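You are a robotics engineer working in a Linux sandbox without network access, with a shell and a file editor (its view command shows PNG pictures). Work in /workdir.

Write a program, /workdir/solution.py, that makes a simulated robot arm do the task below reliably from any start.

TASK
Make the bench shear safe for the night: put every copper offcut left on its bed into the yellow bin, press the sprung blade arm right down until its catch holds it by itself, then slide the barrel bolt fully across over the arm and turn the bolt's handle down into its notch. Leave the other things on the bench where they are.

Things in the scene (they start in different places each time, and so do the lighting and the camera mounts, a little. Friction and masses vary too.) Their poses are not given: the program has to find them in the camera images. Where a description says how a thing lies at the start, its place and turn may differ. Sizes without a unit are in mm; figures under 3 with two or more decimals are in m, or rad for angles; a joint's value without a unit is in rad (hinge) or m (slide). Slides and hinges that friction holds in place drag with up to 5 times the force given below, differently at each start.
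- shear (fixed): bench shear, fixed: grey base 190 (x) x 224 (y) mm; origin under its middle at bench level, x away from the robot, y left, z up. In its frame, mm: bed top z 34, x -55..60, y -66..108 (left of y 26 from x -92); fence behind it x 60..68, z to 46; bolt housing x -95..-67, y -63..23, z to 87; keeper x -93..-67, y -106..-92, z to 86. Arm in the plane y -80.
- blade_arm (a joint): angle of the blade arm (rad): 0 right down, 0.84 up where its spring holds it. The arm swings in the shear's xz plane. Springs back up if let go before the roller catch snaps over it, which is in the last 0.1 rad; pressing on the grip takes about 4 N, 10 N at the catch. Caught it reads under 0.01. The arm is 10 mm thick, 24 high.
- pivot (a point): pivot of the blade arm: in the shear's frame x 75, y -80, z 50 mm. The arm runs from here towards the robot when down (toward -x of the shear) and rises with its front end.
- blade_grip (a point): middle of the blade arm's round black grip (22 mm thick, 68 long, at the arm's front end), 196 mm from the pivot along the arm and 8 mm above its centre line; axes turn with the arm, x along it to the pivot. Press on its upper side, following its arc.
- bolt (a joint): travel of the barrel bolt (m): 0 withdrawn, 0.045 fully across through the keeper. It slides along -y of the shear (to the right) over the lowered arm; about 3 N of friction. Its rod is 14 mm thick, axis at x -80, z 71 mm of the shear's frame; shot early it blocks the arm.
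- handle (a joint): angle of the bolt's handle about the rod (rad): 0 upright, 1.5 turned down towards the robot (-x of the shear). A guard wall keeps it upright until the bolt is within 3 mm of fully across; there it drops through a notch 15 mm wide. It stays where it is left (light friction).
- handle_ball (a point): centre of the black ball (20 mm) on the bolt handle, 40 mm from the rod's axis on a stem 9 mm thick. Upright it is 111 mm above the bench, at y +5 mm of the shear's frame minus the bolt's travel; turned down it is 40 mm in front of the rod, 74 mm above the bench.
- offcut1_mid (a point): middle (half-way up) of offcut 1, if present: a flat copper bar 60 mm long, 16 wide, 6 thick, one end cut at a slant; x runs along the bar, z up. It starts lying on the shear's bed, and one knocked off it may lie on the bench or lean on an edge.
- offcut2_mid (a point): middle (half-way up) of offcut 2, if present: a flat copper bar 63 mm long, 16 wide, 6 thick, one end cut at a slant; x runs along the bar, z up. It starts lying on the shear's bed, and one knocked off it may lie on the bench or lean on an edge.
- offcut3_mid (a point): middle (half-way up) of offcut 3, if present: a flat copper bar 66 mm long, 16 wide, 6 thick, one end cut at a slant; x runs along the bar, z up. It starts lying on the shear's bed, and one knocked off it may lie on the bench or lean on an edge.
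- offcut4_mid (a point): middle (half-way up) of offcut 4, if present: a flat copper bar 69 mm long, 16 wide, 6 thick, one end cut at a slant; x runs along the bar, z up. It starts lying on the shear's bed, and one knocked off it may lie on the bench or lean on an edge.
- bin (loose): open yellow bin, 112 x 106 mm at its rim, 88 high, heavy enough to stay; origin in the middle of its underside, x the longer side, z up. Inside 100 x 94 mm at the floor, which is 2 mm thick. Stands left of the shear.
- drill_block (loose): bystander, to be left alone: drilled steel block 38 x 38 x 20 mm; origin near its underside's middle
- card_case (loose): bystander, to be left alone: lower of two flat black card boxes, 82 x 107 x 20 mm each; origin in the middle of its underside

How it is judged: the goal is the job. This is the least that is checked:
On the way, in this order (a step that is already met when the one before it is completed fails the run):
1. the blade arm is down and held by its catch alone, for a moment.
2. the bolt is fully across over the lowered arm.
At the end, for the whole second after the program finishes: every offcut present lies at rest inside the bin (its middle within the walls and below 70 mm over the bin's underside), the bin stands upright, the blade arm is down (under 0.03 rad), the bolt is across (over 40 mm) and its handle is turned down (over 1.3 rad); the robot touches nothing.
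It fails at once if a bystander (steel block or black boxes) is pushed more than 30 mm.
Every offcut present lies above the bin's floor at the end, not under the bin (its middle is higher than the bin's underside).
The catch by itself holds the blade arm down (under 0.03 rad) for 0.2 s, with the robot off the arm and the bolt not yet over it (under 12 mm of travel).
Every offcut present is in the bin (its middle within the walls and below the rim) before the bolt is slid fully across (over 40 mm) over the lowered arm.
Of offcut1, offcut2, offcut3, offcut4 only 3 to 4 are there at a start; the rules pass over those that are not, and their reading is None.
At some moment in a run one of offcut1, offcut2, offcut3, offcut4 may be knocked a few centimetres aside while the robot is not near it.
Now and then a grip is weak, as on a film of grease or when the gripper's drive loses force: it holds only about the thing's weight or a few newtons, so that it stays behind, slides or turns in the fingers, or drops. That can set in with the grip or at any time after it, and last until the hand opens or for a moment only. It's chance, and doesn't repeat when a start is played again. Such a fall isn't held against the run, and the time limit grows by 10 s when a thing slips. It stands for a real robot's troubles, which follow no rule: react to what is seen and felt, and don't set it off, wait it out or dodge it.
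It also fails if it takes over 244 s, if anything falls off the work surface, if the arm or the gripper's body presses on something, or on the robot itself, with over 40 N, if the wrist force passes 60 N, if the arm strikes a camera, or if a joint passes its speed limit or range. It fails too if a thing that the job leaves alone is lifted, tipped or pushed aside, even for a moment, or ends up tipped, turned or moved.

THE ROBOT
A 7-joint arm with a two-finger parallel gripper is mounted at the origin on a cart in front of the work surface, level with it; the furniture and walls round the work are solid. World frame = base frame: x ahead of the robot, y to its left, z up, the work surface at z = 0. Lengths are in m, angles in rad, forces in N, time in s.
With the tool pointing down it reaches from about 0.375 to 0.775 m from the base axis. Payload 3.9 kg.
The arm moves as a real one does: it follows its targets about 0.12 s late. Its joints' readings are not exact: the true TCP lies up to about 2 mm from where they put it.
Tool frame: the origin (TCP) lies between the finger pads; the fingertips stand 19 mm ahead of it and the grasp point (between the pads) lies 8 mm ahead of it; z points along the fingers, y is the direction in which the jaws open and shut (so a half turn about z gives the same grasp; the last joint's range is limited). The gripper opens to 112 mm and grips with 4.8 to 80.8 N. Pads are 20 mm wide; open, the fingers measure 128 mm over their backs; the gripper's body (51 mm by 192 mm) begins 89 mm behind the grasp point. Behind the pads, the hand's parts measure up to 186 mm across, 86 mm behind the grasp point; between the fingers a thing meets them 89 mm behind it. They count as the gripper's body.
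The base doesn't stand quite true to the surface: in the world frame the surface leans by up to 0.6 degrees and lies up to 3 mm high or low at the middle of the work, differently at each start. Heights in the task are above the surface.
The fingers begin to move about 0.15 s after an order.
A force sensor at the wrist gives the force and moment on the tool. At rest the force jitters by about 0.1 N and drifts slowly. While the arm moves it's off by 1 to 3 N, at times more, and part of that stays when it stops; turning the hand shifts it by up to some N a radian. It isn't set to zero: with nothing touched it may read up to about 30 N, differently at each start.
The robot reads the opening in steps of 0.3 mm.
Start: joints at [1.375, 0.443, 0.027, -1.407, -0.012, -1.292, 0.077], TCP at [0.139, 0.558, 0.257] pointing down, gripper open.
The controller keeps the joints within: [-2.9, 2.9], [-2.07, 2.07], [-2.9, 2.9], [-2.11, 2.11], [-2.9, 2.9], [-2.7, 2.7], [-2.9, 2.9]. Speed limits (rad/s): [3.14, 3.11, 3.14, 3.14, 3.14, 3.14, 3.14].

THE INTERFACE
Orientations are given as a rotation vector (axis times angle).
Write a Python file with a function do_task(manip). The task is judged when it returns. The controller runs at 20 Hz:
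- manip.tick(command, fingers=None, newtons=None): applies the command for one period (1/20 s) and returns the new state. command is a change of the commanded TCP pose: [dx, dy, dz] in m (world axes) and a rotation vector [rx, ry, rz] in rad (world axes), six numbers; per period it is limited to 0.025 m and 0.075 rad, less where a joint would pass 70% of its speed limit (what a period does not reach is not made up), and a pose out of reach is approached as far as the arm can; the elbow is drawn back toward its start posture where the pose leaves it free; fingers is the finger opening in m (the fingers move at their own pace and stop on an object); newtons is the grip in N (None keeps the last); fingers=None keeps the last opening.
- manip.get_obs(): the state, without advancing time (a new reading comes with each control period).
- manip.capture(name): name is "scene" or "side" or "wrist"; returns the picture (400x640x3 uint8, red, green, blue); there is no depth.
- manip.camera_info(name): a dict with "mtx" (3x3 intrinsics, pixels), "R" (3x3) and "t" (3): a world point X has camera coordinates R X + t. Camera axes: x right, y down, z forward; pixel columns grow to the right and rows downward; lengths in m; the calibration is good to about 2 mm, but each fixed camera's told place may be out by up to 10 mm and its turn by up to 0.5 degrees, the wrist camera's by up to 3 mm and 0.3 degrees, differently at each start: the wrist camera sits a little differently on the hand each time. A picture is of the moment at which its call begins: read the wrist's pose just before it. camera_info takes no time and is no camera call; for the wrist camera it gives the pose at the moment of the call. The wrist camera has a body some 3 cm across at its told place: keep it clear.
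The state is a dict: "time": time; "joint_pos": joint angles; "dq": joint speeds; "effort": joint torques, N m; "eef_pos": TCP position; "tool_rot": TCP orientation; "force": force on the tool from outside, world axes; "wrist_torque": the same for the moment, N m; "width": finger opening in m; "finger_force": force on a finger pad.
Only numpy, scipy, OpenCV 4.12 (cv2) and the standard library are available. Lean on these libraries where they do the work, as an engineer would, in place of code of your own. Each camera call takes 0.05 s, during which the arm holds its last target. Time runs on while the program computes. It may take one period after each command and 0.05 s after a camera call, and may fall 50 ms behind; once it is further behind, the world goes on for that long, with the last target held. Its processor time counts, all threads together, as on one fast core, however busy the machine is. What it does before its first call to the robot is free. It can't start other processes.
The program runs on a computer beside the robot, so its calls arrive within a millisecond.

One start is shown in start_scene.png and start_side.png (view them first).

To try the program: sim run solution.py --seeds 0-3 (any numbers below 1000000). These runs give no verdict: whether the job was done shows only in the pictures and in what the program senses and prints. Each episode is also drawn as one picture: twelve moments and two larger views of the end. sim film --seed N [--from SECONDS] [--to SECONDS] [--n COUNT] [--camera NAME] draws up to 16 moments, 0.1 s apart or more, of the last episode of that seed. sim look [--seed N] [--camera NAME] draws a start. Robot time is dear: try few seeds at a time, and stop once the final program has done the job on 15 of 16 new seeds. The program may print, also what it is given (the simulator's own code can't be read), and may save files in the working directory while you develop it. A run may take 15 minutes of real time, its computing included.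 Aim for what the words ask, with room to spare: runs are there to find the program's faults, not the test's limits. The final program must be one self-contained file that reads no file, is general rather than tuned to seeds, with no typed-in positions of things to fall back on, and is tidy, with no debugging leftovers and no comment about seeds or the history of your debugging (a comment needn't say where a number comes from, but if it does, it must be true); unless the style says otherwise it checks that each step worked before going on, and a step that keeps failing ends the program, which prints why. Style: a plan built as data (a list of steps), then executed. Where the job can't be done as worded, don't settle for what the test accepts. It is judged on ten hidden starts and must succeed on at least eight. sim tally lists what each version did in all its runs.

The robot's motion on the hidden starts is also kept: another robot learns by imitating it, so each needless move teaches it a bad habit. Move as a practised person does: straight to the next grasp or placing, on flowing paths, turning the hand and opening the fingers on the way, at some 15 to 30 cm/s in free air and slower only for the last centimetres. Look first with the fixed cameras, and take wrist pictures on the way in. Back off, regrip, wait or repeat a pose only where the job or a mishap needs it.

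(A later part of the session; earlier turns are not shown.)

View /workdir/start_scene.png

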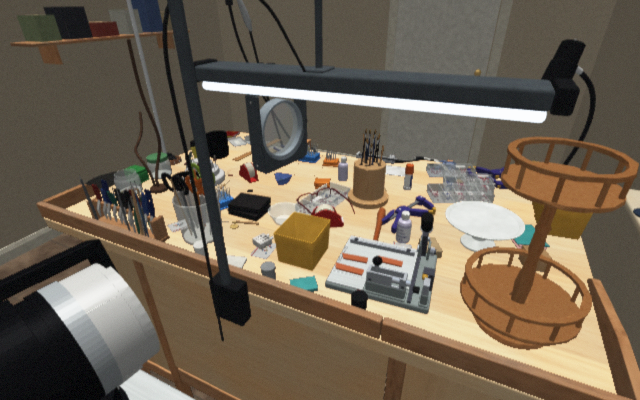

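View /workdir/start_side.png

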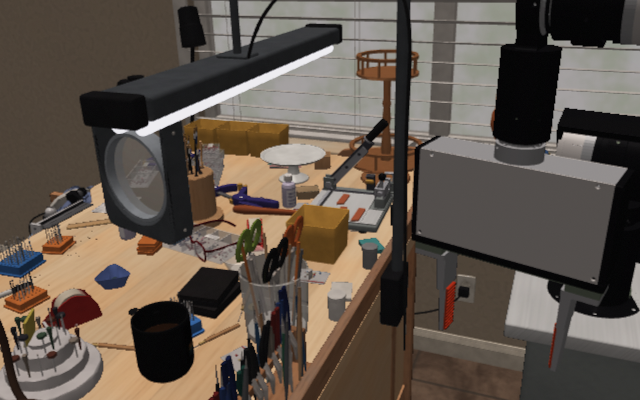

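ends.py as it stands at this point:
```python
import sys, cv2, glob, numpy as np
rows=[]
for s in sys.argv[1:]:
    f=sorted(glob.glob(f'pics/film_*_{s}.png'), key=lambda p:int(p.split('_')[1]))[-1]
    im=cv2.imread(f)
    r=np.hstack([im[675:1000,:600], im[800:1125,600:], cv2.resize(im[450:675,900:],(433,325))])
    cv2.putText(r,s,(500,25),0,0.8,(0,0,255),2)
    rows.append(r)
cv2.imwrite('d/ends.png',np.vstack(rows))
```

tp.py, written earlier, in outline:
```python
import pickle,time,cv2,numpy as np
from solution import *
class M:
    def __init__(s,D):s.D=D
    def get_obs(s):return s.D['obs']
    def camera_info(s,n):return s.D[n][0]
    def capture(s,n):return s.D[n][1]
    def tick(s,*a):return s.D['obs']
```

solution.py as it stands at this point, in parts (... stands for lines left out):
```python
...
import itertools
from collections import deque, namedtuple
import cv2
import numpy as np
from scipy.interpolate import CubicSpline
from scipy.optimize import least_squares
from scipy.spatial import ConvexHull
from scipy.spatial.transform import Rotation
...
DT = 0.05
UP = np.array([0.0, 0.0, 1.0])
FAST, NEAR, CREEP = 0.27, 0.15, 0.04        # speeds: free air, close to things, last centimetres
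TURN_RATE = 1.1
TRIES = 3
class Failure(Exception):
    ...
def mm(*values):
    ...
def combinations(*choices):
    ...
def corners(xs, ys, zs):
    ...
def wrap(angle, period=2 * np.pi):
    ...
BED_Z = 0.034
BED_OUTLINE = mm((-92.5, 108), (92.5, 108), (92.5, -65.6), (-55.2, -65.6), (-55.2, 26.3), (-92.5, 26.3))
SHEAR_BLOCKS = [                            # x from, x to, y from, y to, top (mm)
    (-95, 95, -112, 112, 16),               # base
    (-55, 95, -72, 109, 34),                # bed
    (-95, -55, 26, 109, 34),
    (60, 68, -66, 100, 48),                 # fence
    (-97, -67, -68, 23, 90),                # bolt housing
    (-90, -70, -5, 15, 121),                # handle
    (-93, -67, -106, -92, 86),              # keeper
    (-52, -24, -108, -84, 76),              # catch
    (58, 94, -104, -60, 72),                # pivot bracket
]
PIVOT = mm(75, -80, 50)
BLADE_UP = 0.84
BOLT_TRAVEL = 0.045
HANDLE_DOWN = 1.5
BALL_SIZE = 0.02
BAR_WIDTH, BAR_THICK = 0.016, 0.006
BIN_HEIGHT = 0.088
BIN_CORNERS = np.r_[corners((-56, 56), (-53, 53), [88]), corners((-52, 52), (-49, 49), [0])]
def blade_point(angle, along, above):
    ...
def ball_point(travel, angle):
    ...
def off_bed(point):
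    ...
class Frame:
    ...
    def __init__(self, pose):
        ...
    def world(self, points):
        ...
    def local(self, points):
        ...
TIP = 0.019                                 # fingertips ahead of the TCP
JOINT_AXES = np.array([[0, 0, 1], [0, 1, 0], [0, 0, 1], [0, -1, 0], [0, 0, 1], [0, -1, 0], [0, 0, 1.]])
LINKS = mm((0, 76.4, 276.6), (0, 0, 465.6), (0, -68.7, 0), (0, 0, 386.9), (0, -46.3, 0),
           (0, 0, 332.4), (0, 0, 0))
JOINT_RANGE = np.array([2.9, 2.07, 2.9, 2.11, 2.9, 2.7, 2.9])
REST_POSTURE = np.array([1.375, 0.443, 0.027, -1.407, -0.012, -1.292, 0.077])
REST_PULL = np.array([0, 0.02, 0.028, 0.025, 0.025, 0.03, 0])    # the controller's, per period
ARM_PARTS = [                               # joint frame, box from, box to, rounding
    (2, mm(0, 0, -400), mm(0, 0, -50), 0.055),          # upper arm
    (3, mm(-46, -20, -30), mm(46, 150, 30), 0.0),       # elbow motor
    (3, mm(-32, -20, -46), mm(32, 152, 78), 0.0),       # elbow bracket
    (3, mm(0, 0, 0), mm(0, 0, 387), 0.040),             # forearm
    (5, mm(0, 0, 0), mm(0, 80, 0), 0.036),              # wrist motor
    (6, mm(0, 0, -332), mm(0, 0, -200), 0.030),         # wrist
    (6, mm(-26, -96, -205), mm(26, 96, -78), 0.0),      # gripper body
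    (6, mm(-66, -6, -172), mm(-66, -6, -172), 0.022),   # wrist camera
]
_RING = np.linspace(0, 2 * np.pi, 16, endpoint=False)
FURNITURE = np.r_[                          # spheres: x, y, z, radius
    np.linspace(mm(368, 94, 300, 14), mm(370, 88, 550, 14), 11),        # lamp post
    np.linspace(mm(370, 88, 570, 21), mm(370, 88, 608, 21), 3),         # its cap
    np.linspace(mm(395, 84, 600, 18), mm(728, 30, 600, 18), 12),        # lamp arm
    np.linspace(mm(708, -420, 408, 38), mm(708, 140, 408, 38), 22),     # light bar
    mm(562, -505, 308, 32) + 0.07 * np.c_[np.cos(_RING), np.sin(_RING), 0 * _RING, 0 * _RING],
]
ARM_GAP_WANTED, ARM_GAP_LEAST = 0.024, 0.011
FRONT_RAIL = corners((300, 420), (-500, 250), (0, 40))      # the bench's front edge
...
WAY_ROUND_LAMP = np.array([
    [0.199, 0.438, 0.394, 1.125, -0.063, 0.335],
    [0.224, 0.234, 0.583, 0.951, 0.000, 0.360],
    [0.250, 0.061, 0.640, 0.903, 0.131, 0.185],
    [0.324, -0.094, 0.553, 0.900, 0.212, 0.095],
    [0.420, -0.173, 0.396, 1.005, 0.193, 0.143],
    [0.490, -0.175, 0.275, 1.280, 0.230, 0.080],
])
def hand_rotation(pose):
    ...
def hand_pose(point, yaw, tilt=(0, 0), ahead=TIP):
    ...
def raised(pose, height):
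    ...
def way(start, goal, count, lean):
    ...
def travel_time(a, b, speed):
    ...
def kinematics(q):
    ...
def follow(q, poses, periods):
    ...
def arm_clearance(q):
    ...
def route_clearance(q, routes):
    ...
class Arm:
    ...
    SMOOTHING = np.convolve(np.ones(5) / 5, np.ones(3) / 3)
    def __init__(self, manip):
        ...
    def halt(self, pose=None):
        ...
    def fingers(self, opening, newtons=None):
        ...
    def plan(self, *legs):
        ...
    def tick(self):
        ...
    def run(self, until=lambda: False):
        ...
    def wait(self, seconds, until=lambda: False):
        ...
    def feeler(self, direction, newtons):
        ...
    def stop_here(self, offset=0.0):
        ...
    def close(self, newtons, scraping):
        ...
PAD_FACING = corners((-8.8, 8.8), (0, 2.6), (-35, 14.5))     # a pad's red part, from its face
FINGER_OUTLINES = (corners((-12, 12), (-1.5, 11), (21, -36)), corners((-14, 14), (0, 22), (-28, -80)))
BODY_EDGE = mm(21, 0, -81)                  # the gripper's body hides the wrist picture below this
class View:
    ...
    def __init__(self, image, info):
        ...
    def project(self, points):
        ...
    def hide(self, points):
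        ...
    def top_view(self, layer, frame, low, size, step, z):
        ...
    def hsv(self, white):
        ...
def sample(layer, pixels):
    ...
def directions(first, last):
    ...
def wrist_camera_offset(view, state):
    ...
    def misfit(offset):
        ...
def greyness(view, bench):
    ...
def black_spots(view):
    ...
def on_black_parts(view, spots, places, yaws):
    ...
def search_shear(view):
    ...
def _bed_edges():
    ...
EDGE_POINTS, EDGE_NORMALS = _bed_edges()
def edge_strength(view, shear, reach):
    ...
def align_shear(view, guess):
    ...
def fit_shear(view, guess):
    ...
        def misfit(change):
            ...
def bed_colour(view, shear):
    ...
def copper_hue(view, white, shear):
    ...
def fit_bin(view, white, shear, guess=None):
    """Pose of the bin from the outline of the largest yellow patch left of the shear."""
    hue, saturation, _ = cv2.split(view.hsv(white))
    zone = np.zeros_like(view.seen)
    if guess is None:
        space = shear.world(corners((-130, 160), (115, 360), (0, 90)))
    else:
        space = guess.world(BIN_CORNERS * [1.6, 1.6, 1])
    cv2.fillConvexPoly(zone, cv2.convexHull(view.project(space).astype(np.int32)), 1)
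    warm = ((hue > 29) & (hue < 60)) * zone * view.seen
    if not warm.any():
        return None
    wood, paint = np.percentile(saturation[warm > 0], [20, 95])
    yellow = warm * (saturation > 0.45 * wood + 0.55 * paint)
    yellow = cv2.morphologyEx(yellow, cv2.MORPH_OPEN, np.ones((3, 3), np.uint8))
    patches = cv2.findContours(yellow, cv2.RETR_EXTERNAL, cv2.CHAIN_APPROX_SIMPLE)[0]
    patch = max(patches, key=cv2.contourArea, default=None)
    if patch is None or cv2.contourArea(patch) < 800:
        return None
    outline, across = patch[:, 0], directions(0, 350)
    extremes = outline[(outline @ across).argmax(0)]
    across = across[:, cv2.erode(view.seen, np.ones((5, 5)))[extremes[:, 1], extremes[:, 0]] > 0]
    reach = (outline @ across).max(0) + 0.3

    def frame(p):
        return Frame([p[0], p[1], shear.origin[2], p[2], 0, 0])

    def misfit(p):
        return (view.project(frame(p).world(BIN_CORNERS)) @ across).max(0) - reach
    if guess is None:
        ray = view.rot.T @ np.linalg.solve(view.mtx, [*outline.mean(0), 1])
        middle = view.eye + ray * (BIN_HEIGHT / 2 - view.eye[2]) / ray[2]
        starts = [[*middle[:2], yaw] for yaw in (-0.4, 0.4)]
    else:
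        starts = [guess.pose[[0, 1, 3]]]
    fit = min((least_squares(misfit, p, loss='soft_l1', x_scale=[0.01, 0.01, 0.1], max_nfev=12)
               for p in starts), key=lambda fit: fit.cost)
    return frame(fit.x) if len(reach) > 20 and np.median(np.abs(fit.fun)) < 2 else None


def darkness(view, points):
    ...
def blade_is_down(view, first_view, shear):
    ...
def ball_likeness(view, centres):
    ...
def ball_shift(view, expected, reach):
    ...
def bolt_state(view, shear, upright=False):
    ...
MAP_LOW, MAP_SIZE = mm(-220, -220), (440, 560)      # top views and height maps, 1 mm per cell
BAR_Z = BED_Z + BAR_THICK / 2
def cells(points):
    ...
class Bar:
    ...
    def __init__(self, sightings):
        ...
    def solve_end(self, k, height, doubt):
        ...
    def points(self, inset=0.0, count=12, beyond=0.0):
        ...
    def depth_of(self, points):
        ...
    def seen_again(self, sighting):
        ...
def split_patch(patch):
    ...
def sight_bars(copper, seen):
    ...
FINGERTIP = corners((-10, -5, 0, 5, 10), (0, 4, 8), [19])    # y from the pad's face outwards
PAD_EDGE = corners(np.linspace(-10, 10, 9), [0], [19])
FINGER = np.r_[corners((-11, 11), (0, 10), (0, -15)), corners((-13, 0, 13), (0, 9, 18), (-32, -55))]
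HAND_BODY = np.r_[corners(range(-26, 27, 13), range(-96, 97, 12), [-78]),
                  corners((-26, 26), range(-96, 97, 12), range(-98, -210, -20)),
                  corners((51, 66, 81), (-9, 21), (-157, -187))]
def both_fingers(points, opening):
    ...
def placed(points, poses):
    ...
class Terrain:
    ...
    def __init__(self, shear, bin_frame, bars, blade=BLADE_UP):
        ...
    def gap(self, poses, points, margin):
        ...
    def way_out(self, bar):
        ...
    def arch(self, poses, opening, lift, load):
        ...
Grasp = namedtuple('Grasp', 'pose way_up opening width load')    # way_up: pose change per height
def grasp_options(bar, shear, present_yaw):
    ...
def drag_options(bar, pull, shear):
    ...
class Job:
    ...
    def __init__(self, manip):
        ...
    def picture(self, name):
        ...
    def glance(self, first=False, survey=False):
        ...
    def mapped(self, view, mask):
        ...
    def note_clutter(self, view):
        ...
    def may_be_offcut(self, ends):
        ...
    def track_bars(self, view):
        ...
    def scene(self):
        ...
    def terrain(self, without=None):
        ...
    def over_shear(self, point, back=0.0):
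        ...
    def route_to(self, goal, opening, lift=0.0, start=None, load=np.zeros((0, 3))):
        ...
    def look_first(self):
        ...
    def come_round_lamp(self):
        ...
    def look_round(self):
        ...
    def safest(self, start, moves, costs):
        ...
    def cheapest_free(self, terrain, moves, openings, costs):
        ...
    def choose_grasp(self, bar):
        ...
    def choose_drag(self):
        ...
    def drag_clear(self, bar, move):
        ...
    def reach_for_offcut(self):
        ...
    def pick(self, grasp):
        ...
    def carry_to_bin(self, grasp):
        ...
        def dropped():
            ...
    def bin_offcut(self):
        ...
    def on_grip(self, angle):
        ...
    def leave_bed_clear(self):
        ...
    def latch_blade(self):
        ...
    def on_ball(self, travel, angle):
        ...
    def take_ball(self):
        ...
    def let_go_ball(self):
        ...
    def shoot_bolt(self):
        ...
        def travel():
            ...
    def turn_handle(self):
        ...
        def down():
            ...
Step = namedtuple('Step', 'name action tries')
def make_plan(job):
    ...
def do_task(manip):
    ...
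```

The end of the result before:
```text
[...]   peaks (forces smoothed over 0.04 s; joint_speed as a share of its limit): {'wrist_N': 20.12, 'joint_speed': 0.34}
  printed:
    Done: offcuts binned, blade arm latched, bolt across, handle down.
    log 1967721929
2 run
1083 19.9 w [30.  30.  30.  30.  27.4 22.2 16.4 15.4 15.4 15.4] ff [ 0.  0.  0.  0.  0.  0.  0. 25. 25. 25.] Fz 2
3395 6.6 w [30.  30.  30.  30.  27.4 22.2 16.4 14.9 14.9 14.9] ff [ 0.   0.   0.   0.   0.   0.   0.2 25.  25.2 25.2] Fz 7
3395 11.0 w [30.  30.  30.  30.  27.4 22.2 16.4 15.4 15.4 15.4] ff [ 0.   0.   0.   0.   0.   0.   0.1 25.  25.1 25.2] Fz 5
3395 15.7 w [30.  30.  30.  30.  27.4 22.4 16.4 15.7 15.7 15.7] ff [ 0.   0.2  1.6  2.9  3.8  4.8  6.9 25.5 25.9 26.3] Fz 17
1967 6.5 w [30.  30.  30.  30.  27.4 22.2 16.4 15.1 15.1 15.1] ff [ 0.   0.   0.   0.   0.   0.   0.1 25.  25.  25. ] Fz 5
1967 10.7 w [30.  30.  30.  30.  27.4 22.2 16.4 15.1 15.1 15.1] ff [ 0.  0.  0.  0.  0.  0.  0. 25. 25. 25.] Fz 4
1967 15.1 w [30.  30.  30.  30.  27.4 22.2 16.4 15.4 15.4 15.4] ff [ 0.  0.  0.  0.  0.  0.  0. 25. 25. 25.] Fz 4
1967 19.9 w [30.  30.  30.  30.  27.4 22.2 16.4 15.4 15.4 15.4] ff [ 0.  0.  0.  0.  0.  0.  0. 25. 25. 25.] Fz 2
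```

```bash
cd /workdir && sim run solution.py --seeds 504-507 | grep -v drawn && python3 ends.py 504 505 506 507
```

View /workdir/d/ends.png

```text
seed 504: ran (34.1 s)
  peaks (forces smoothed over 0.04 s; joint_speed as a share of its limit): {'wrist_N': 16.68, 'joint_speed': 0.32}
  printed:
    Done: offcuts binned, blade arm latched, bolt across, handle down.
seed 505: ran (29.21 s, 0.06 s of it while the program computed)
  peaks (forces smoothed over 0.04 s; joint_speed as a share of its limit): {'wrist_N': 16.33, 'joint_speed': 0.32}
  printed:
    Done: offcuts binned, blade arm latched, bolt across, handle down.
seed 506: ran (33.4 s)
  peaks (forces smoothed over 0.04 s; joint_speed as a share of its limit): {'wrist_N': 24.89, 'joint_speed': 0.34}
  printed:
    Done: offcuts binned, blade arm latched, bolt across, handle down.
seed 507: ran (35.6 s)
  peaks (forces smoothed over 0.04 s; joint_speed as a share of its limit): {'wrist_N': 19.17, 'joint_speed': 0.33}
  printed:
    find the shear and the bin: the scene camera does not show the bin
    bin offcut 2 (if there is one): the offcut slipped out of the fingers
    Done: offcuts binned, blade arm latched, bolt across, handle down.
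4 run
```

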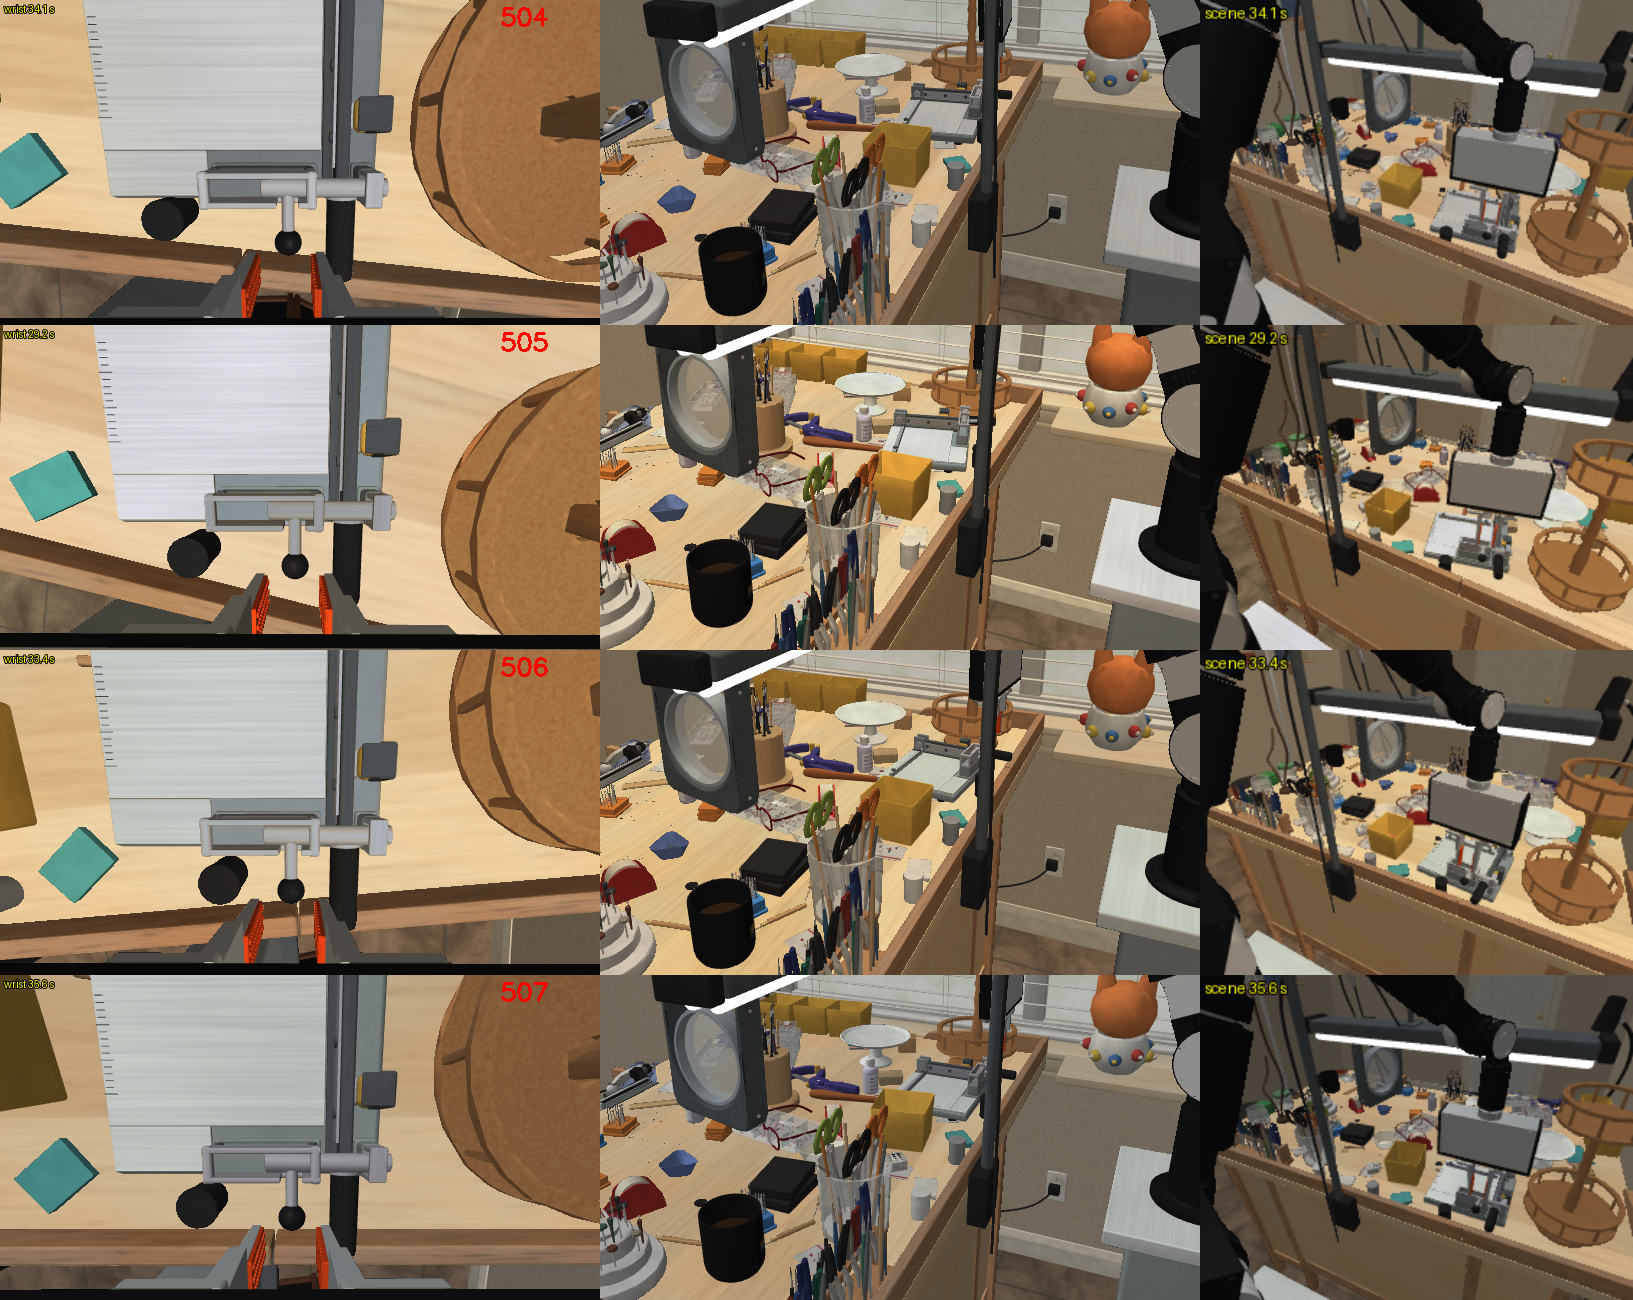

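```bash
cd /workdir && ls *.py; cat tq.py; cat grab*.py | head -30; ls d | head -30
```

```text
an.py
arm.py
c2.py
c3.py
cl.py
clear.py
dbg.py
dbg2.py
dev.py
dev2.py
dev3.py
e1.py
e10.py
e11.py
e12.py
e13.py
e14.py
e15.py
e16.py
e17.py
e18.py
e19.py
e2.py
e20.py
e21.py
e22.py
e23.py
e24.py
e25.py
e3.py
e4.py
e5.py
e6.py
e7.py
e8.py
e9.py
ed.py
ends.py
fitc.py
g2.py
grab.py
kin.py
mc.py
mont.py
opt.py
ov.py
probe.py
probe2.py
q.py
q2.py
rp.py
scen.py
solution.py
t2.py
t3.py
t4.py
t5.py
t6.py
t7.py
t8.py
tp.py
tq.py
tri.py
ts.py
v4.py
v5.py
v6.py
import pickle,glob,time,cv2,numpy as np
from solution import *
from tp import M,draw
I=[];R=[]
for f in sorted(glob.glob('st/*.pkl')):
    j=Job(M(pickle.load(open(f,'rb'))));t=time.process_time()
    try:j.look_first()
    except Failure as e:print(f,e);continue
    R.append(np.r_[time.process_time()-t,j.camera_offset*1000,j.shear.pose[[0,1,3]],j.bin.pose[[0,1,3]],j.white])
    I.append(cv2.resize(draw(j.first_view,j.shear,j.bin)[570:1020,740:1400],(320,218),interpolation=cv2.INTER_AREA))
print(len(I));print(np.min(R,0));print(np.max(R,0))
while len(I)%6:I.append(I[0]*0)
cv2.imwrite('d/a.png',np.vstack([np.hstack(I[i:i+6]) for i in range(0,len(I),6)]))
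import pickle,zlib
def do_task(m):
    D={'obs':m.get_obs()}
    for n in ['scene','wrist']: D[n]=(m.camera_info(n),m.capture(n))
    k=zlib.crc32(D['scene'][0]['t'].tobytes()); print(k)
    pickle.dump(D,open('st/%d.pkl'%k,'wb'))
D.pkl
a.png
b.png
ends.png
m_scene.png
m_side.png
m_wrist.png
o.txt
o_hi.txt
o_lo.txt
o_tr.txt
p0_277.pkl
s.png
s0.pkl
s1.pkl
s2.pkl
s3.pkl
s4.pkl
s5.pkl
s6.pkl
s7.pkl
scene.png
side.png
survey.pkl
t.png
two.pkl
w.png
```

```bash
cd /workdir && k=$(sim run grab.py --seeds 507 | grep -E '^ +[0-9]+$' | tr -d ' '); echo $k; cat > bq.py <<'E'
import pickle,glob,sys,cv2,numpy as np,re,inspect
import solution as S
from solution import *
from tp import M
np.set_printoptions(precision=2,suppress=True,linewidth=200)
src=inspect.getsource(S.fit_bin).replace("    return frame(fit.x) if","    D.update(locals())\n    return frame(fit.x) if").replace("    if patch is None or","    D.update(locals())\n    if patch is None or")
S.D={};exec(src,S.__dict__)
T=[];R=[]
for f in sorted(glob.glob('st/*.pkl')):
    j=Job(M(pickle.load(open(f,'rb'))))
    try:j.look_first();ok=1
    except Failure as e:ok=0
    D=S.D
    r=(f,ok,cv2.contourArea(D['patch']),round(float(D['wood']),2),round(float(D['paint']),2),round(float(np.median(np.abs(D['fit'].fun))),2),len(D['reach']));R.append(r)
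    x,y=D['patch'][:,0].mean(0).astype(int)
    im=D['view'].image[...,::-1].copy();im2=im.copy();im2[D['yellow']>0]=(255,0,255)
    T.append((r[5],np.vstack([cv2.resize(i[y-60:y+60,x-70:x+70],None,fx=2,fy=2) for i in (im,im2)])))
for r in sorted(R,key=lambda r:-r[5])[:10]:print(r)
print([r for r in R if sys.argv[1] in r[0]], sum(r[1] for r in R),len(R))
T.sort(key=lambda t:-t[0]);cv2.imwrite('d/a.png',np.hstack([t[1] for t in T[:5]]))
E
python3 bq.py $k
```

View /workdir/d/a.png

```text
3775822051
('st/3775822051.pkl', 0, 2032.0, 0.21, 0.68, 2.13, 36)
('st/4044077859.pkl', 1, 2278.0, 0.31, 0.74, 1.7, 36)
('st/1527023866.pkl', 1, 2330.5, 0.27, 0.73, 1.65, 36)
('st/3282566041.pkl', 1, 2196.5, 0.32, 0.71, 1.6, 36)
('st/1004920889.pkl', 1, 2124.0, 0.25, 0.73, 1.45, 36)
('st/3079733101.pkl', 1, 2175.5, 0.25, 0.69, 1.41, 36)
('st/135538865.pkl', 1, 2243.0, 0.22, 0.75, 1.36, 36)
('st/2254405779.pkl', 1, 2291.0, 0.28, 0.77, 1.3, 36)
('st/680468392.pkl', 1, 2349.5, 0.25, 0.68, 1.29, 36)
('st/1018294060.pkl', 1, 2233.5, 0.26, 0.75, 1.26, 36)
[('st/3775822051.pkl', 0, 2032.0, 0.21, 0.68, 2.13, 36)] 48 49
```

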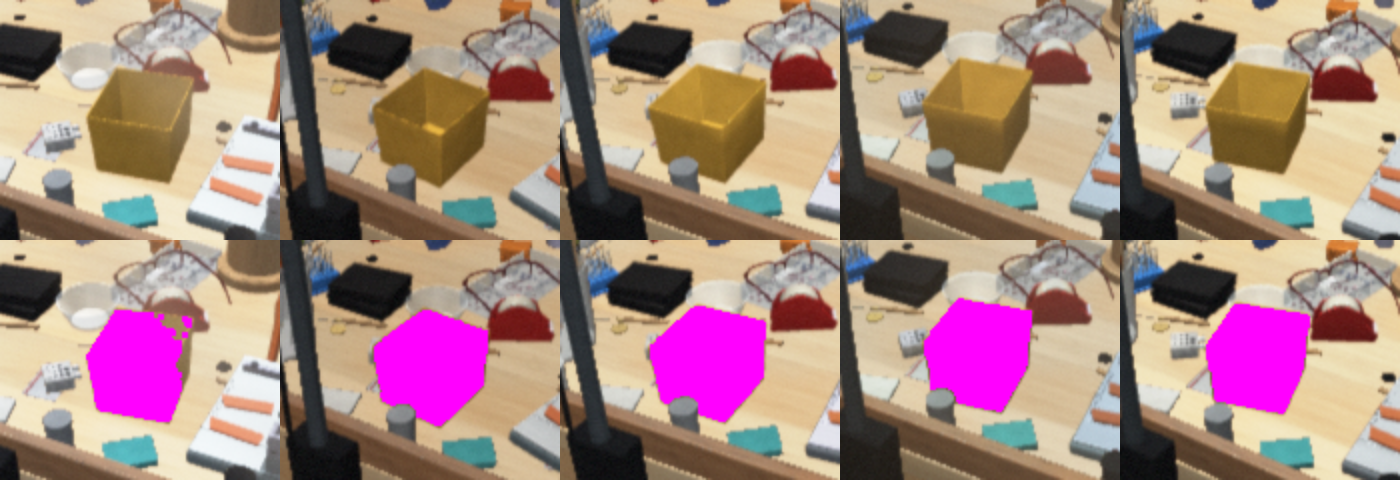

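```bash
cd /workdir && cat tp.py | head -30; cat rp.py; ls -t logs | head -20; python3 - <<'E'
import pickle,glob,cv2,numpy as np
# strength of the veil: how far the darkest local pixels are lifted, against the median over starts
fs=sorted(glob.glob('/workdir/st/*.pkl'));I=[]
for f in fs:
    D=pickle.load(open(f,'rb'));I.append(cv2.resize(np.hstack([D['scene'][1],D['wrist'][1]])[...,::-1],(400,125),interpolation=cv2.INTER_AREA))
while len(I)%5:I.append(I[0]*0)
cv2.imwrite('/workdir/d/a.png',np.vstack([np.hstack(I[i:i+5]) for i in range(0,len(I),5)]))
E
```

View /workdir/d/a.png

```text
import pickle,time,cv2,numpy as np
from solution import *
np.set_printoptions(legacy='1.25')
np.set_printoptions(precision=4,suppress=True,linewidth=170)
class M:
    def __init__(s,D):s.D=D
    def get_obs(s):return s.D['obs']
    def camera_info(s,n):return s.D[n][0]
    def capture(s,n):return s.D[n][1]
    def tick(s,*a):return s.D['obs']
def draw(v,sh,b,bars=()):
    im=cv2.resize(v.image[...,::-1],None,fx=3,fy=3,interpolation=cv2.INTER_CUBIC)
    P=lambda X:((v.project(X)+.5)*3).astype(np.int32)
    cv2.polylines(im,[P(sh.world(np.c_[BED_OUTLINE,[BED_Z]*6]))],1,(0,200,0),2)
    cv2.polylines(im,[cv2.convexHull(P(b.world(BIN_CORNERS)))],1,(255,0,0),2)
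    cv2.circle(im,tuple(map(int,P(sh.world(ball_point(0,0))))),2,(0,255,0),-1)
    for x in bars:cv2.polylines(im,[P(sh.world(x.points()[[0,0,-1,-1],[0,2,2,0]]))],1,(255,0,0),2)
    return im
if __name__=='__main__':
  I=[]
  for k in open('st/order.txt').read().split():
    m=M(pickle.load(open('st/%s.pkl'%k,'rb')));j=Job(m);t=time.process_time()
    try:j.look_first()
    except Failure as f:print(f);continue
    t=time.process_time()-t;v=j.picture('scene')
    print('%.2f'%t,j.camera_offset*1000,j.shear.pose,j.bin.pose[[0,1,3]],blade_angle(*j.scene()),bolt_state(*j.scene()))
    u,w=(v.project(j.shear.origin)*3).astype(int);I.append(draw(v,j.shear,j.bin)[w-220:w+130,u-440:u+190])
  cv2.imwrite('d/a.png',np.vstack([np.hstack(I[i:i+3]) for i in range(0,12,3)]))
  I=[]
  for f in('s6','s7'):
# replay logged wrist pictures through track_bars and list detections off the bed
import solution;solution.Grasp=type('G',(tuple,),{'__new__':lambda c,*a:tuple.__new__(c,a)})
import pickle,glob,numpy as np,os
from solution import *
np.set_printoptions(precision=0,suppress=True,legacy='1.25')
n=0;C=[]
for f in glob.glob('logs/*.pkl'):
    try:L,P,EV=pickle.load(open(f,'rb'))
    except Exception as e:print(f,e);continue
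    class M:
        def get_obs(s):return s.p[3]
        def camera_info(s,n):return s.p[1]
        def capture(s,n):return s.p[2]
    m=M();m.p=P[0];j=Job(m);out=[]
    for e in EV:
        if e[0]!='glance' or e[4] is None:continue
        m.p=P[e[7]-1];j.shear,j.bin,j.camera_offset=e[3],e[4],e[6];v=j.picture('wrist');n+=1
        if j.hue is None:j.white=bed_colour(v,j.shear);j.hue=copper_hue(v,j.white,j.shear)
        if e[1]<4.5:j.note_clutter(v)
        j.unplaced=int(e[1]>4.5);j.bars=[];j.track_bars(v);out+=[(round(e[1],1),(b.middle*1000).round().tolist()) for b in j.bars if off_bed(b.middle)>0]
    C.append(cv2.resize(j.clutter*255,None,fx=.5,fy=.5)[::-1]);print(f,len(out),out[:3],out[-2:])
print(n)
while len(C)%7:C.append(C[0]*0)
cv2.imwrite('d/a.png',np.vstack([np.hstack(C[i:i+7]) for i in range(0,len(C),7)]))
1967721929.pkl
3395557209.pkl
1083376653.pkl
2376286240.pkl
311733008.pkl
322832790.pkl
2026043199.pkl
1042896943.pkl
4044077859.pkl
3906336030.pkl
2702859139.pkl
2425465130.pkl
2206851795.pkl
2008932752.pkl
1779086354.pkl
3718512611.pkl
4093299574.pkl
4051495264.pkl
1004920889.pkl
3459348712.pkl
```

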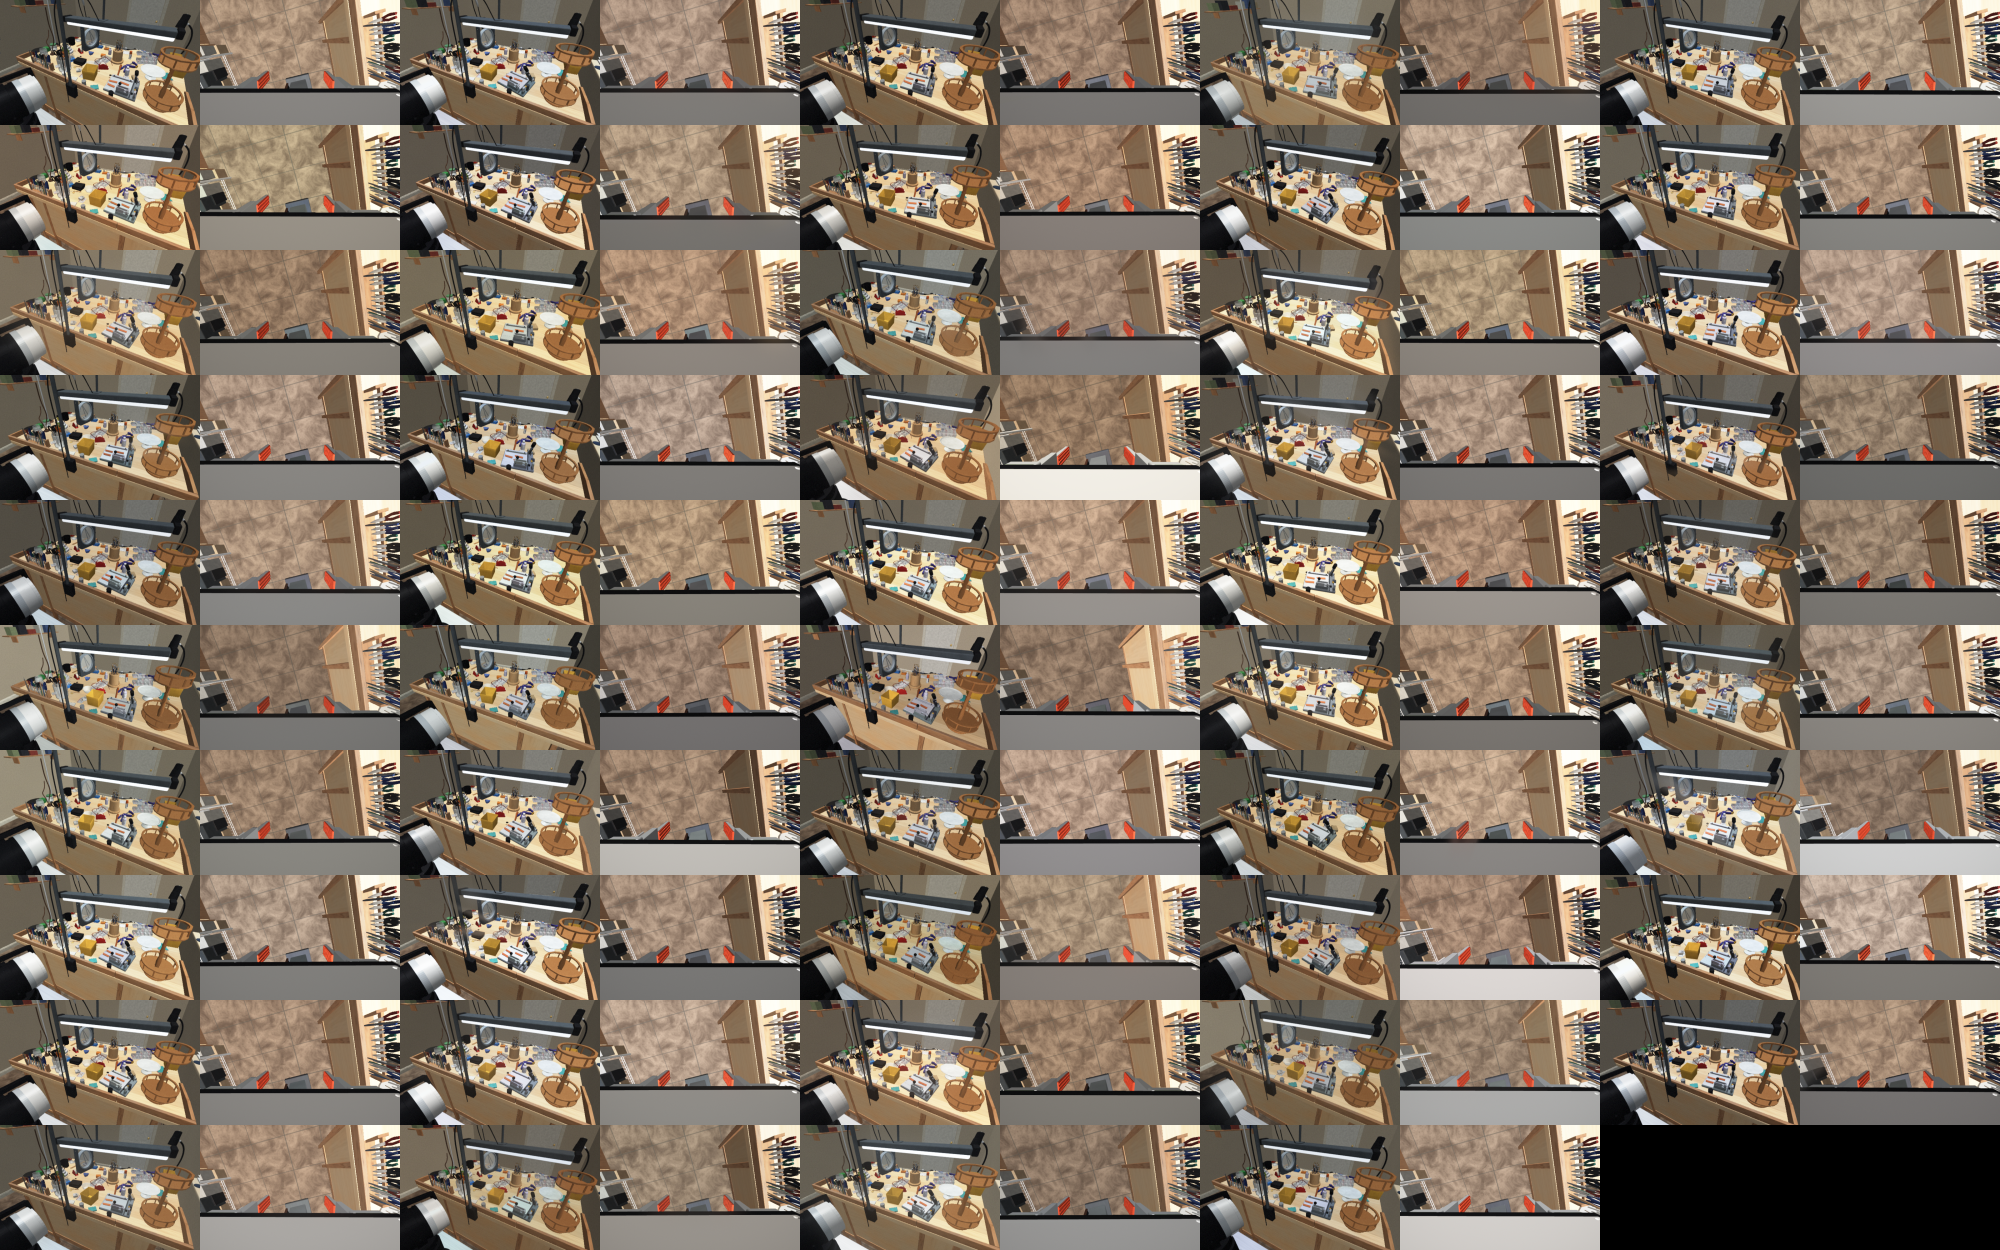

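```bash
cd /workdir && cat > sm.py <<'E'
import solution;solution.Grasp=type('G',(tuple,),{'__new__':lambda c,*a:tuple.__new__(c,a)})
import pickle,glob,sys,os,cv2,numpy as np,collections
from solution import *
from tp import M
np.set_printoptions(precision=1,suppress=True,linewidth=200)
rng=np.random.default_rng(0);A=float(sys.argv[1])
def smudge(im,c,s,A):
    v,u=np.mgrid[:400,:640];a=(A*np.exp(-((u-c[0])**2+(v-c[1])**2)/2/s**2))[...,None]
    f=im.astype(np.float32);return (f*(1-a)+a*cv2.GaussianBlur(f,(0,0),30)*1.05).clip(0,255).astype(np.uint8)
for what in('bin','shear','ball','pad'):
    F=collections.Counter();E=[]
    for f in sorted(glob.glob('st/*.pkl')):
        D=pickle.load(open(f,'rb'));j=Job(M(D))
        try:j.look_first()
        except Failure:continue
        D=dict(D);n='wrist' if what=='pad' else 'scene'
        c={'bin':j.first_view.project(j.bin.world(0.05*UP)),'shear':j.first_view.project(j.shear.origin),'ball':j.first_view.project(j.shear.world(ball_point(0,0))),'pad':np.array([rng.choice([205,440]),255])}[what]+rng.normal(0,15,2)
        D[n]=(D[n][0],smudge(D[n][1],c,rng.uniform(18,40),A));k=Job(M(D))
        try:k.look_first()
        except Failure as e:F[str(e)]+=1;continue
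        E.append([np.linalg.norm(k.camera_offset-j.camera_offset)*1000,np.linalg.norm(k.shear.origin-j.shear.origin)*1000,np.linalg.norm(k.bin.origin-j.bin.origin)*1000])
    print(what,dict(F),'err 90%',np.percentile(E,90,axis=0),'max',np.max(E,0))
# wrist pictures
miss=tot=0;sf=collections.Counter();BE=[];SE=[]
for f in sorted(glob.glob('logs/*.pkl'),key=os.path.getmtime)[-20:]:
    try:L,P,EV=pickle.load(open(f,'rb'))
    except Exception:continue
    class W:
        def get_obs(s):return s.p[3]
        def camera_info(s,n):return s.p[1]
        def capture(s,n):return s.p[2]
        def tick(s,*a):return s.p[3]
    m=W();m.p=P[0];j=Job(m)
    for e in EV:
        if e[0]!='glance' or e[4] is None:continue
        p=m.p=P[e[7]-1];j.shear,j.bin,j.camera_offset=e[3],e[4],e[6];v=j.picture('wrist')
        if e[1]<4.6:
            for tgt in(e[3].world(mm(0,20,34)),e[4].world(0.05*UP),e[3].world(ball_point(0,0))):
                m.p=(p[0],p[1],smudge(p[2],v.project(tgt)+rng.normal(0,15,2),rng.uniform(18,40),A),p[3]);k=Job(m);k.shear,k.bin,k.camera_offset=e[3],e[4],e[6]
                try:k.glance(e[1]<4,True);sf['ok']+=1;sf['bars lost']+=max(0,len(e[5])-len(k.bars));BE.append(np.linalg.norm(k.bin.origin-e[4].origin)*1000);SE.append(np.linalg.norm(k.shear.origin-e[3].origin)*1000)
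                except Failure as x:sf[str(x)]+=1
            j.white=bed_colour(v,j.shear);j.hue=copper_hue(v,j.white,j.shear);continue
        if j.hue is None or not e[5]:continue
        j.bars=list(e[5]);j.track_bars(v);ref=list(j.bars)
        m.p=(p[0],p[1],smudge(p[2],np.array([310,220])+rng.normal(0,20,2),rng.uniform(18,40),A),p[3]);j.bars=list(e[5]);j.track_bars(j.picture('wrist'))
        tot+=1;miss+=any(min([np.linalg.norm(b.middle-r.middle) for b in j.bars],default=1)>0.004 for r in ref)
print('survey',dict(sf),'bin err',np.max(BE),'shear err',np.max(SE),'close looks wrong',miss,tot)
E
(OMP_NUM_THREADS=1 python3 sm.py 0.35 > d/s35.txt 2>&1 &  OMP_NUM_THREADS=1 python3 sm.py 0.5 > d/s50.txt 2>&1; wait); cat d/s35.txt; echo; cat d/s50.txt
python3 - <<'E'
import pickle,cv2
D=pickle.load(open('/workdir/st/3775822051.pkl','rb'));im=D['scene'][1]
import numpy as np
cv2.imwrite('/workdir/d/a.png',cv2.resize(im[110:300,200:470,::-1],None,fx=4,fy=4,interpolation=cv2.INTER_CUBIC))
E
```

View /workdir/d/a.png

```text
bin {} err 90% [0.  0.  0.9] max [0.  4.  2.5]
shear {'the scene camera does not show the bin': 1} err 90% [0.  4.  0.3] max [0.  5.7 1.1]
ball {'the scene camera does not show the bin': 1} err 90% [0.  4.7 0.4] max [0.  5.7 1.6]
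pad {} err 90% [0.3 0.  0. ] max [0.3 0.  0. ]
Traceback (most recent call last):
  File "/workdir/sm.py", line 44, in <module>
    j.bars=list(e[5]);j.track_bars(v);ref=list(j.bars)
                      ~~~~~~~~~~~~^^^
  File "/workdir/solution.py", line 905, in track_bars
    points = bar.points(inset=0.004)[1:-1]
             ~~~~~~~~~~^^^^^^^^^^^^^
  File "/workdir/solution.py", line 628, in points
    line = np.linspace(*self.ends + np.outer([-beyond, beyond], self.along), count)
                                                                ^^^^^^^^^^
AttributeError: 'Bar' object has no attribute 'along'

bin {} err 90% [0.  0.  1.5] max [0.  0.  2.6]
shear {'the scene camera does not show the bin': 1} err 90% [0.  4.  0.3] max [0.  5.7 1.5]
ball {'the scene camera does not show the bin': 1} err 90% [0.  4.  0.6] max [0.  8.9 1.8]
pad {} err 90% [0.3 0.  0. ] max [0.4 0.  0. ]
Traceback (most recent call last):
  File "/workdir/sm.py", line 44, in <module>
    j.bars=list(e[5]);j.track_bars(v);ref=list(j.bars)
                      ~~~~~~~~~~~~^^^
  File "/workdir/solution.py", line 905, in track_bars
    points = bar.points(inset=0.004)[1:-1]
             ~~~~~~~~~~^^^^^^^^^^^^^
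  File "/workdir/solution.py", line 628, in points
    line = np.linspace(*self.ends + np.outer([-beyond, beyond], self.along), count)
                                                                ^^^^^^^^^^
AttributeError: 'Bar' object has no attribute 'along'
```

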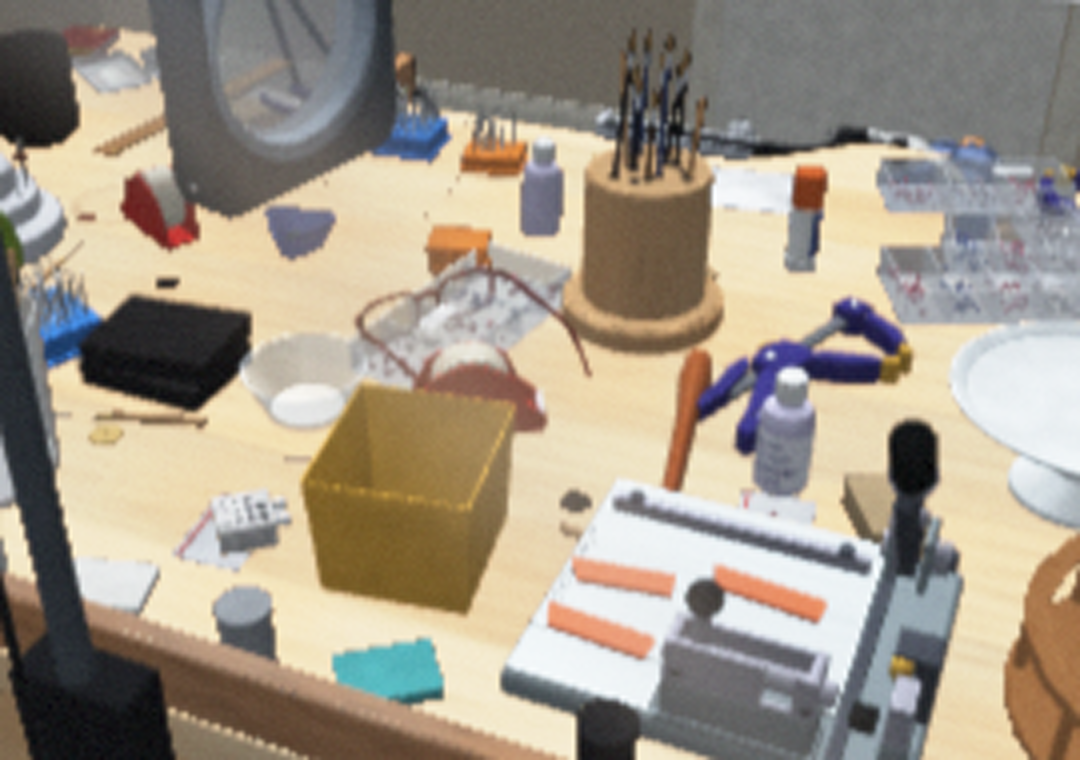

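```bash
cd /workdir && python3 - <<'E'
s=open('solution.py').read()
def rep(a,b):
    global s
    assert s.count(a)==1,a; s=s.replace(a,b)
rep('''    if guess is None:
        ray = view.rot.T''','''    if guess is None:                       # a first, rough pose may fit more loosely
        ray = view.rot.T''')
rep("starts = [[*middle[:2], yaw] for yaw in (-0.4, 0.4)]","starts, tolerance = [[*middle[:2], yaw] for yaw in (-0.4, 0.4)], 5")
rep("starts = [guess.pose[[0, 1, 3]]]","starts, tolerance = [guess.pose[[0, 1, 3]]], 2")
rep("np.median(np.abs(fit.fun)) < 2 else","np.median(np.abs(fit.fun)) < tolerance else")
open('solution.py','w').write(s)
t=open('sm.py').read().replace("list(e[5])","[Bar(b.sightings) for b in e[5]]")
open('sm.py','w').write(t)
E
(OMP_NUM_THREADS=1 python3 sm.py 0.5 > d/s35.txt 2>&1 &  OMP_NUM_THREADS=1 python3 sm.py 0.7 > d/s50.txt 2>&1; wait); cat d/s35.txt; echo; cat d/s50.txt
```

```text
bin {} err 90% [0.  0.  1.7] max [0.  5.7 2.9]
shear {} err 90% [0.  4.3 0.6] max [0.  5.7 2.4]
ball {} err 90% [0.  5.7 0.9] max [0.  8.9 2.3]
pad {} err 90% [0.4 0.  0. ] max [0.8 0.  0. ]
survey {'ok': 117, 'bars lost': 13, 'no copper shows on the bed': 3} bin err 3.978316433114879 shear err 1.440525537289505 close looks wrong 2 123

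bin {} err 90% [0.  0.  2.3] max [0.  5.7 6.6]
shear {} err 90% [0.  4.3 0.9] max [0.  5.7 2.3]
ball {} err 90% [0.  5.7 1.6] max [ 0.  11.3  3.6]
pad {'the wrist camera does not show the finger pads': 10} err 90% [1.1 0.  0. ] max [2.1 0.  0. ]
survey {'ok': 111, 'bars lost': 57, 'no copper shows on the bed': 8, 'the wrist camera does not show the shear': 1} bin err 6.207158930340625 shear err 1.2967952521252137 close looks wrong 17 123
```

```bash
cd /workdir && cp solution.py d/prev.py && sed -i 's/coloured = (saturation > 0.35) \& (hue < 35)/coloured = (saturation > 0.22) \& (hue < 35)/' solution.py && diff d/prev.py solution.py; cat > hq.py <<'E'
import solution;solution.Grasp=type('G',(tuple,),{'__new__':lambda c,*a:tuple.__new__(c,a)})
import pickle,glob,sys,numpy as np
sys.path.insert(0,'d');import prev
from solution import *
d=[]
for f in glob.glob('logs/*.pkl'):
    try:L,P,EV=pickle.load(open(f,'rb'))
    except Exception:continue
    for e in EV:
        if e[0]=='glance' and e[1]<4.6 and e[4] is not None:
            p=P[e[7]-1];v=View(p[2],p[1]);v.eye=v.eye+Rotation.from_rotvec(p[3]['tool_rot']).apply(e[6]);w=bed_colour(v,e[3]);d.append(copper_hue(v,w,e[3])-prev.copper_hue(v,w,e[3]))
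print(len(d),np.min(d),np.max(d))
E
python3 hq.py; OMP_NUM_THREADS=1 python3 sm.py 0.5 | tail -1; awk '{ if (length($0) > 105) print FNR": "length($0) }' solution.py; python3 -m pyflakes solution.py 2>&1 | head
```

```text
503c503
<     coloured = (saturation > 0.35) & (hue < 35)
---
>     coloured = (saturation > 0.22) & (hue < 35)
44 -0.11673927 0.03375244
survey {'ok': 120, 'bars lost': 19} bin err 3.978316433114879 shear err 1.440525537289505 close looks wrong 2 123
```

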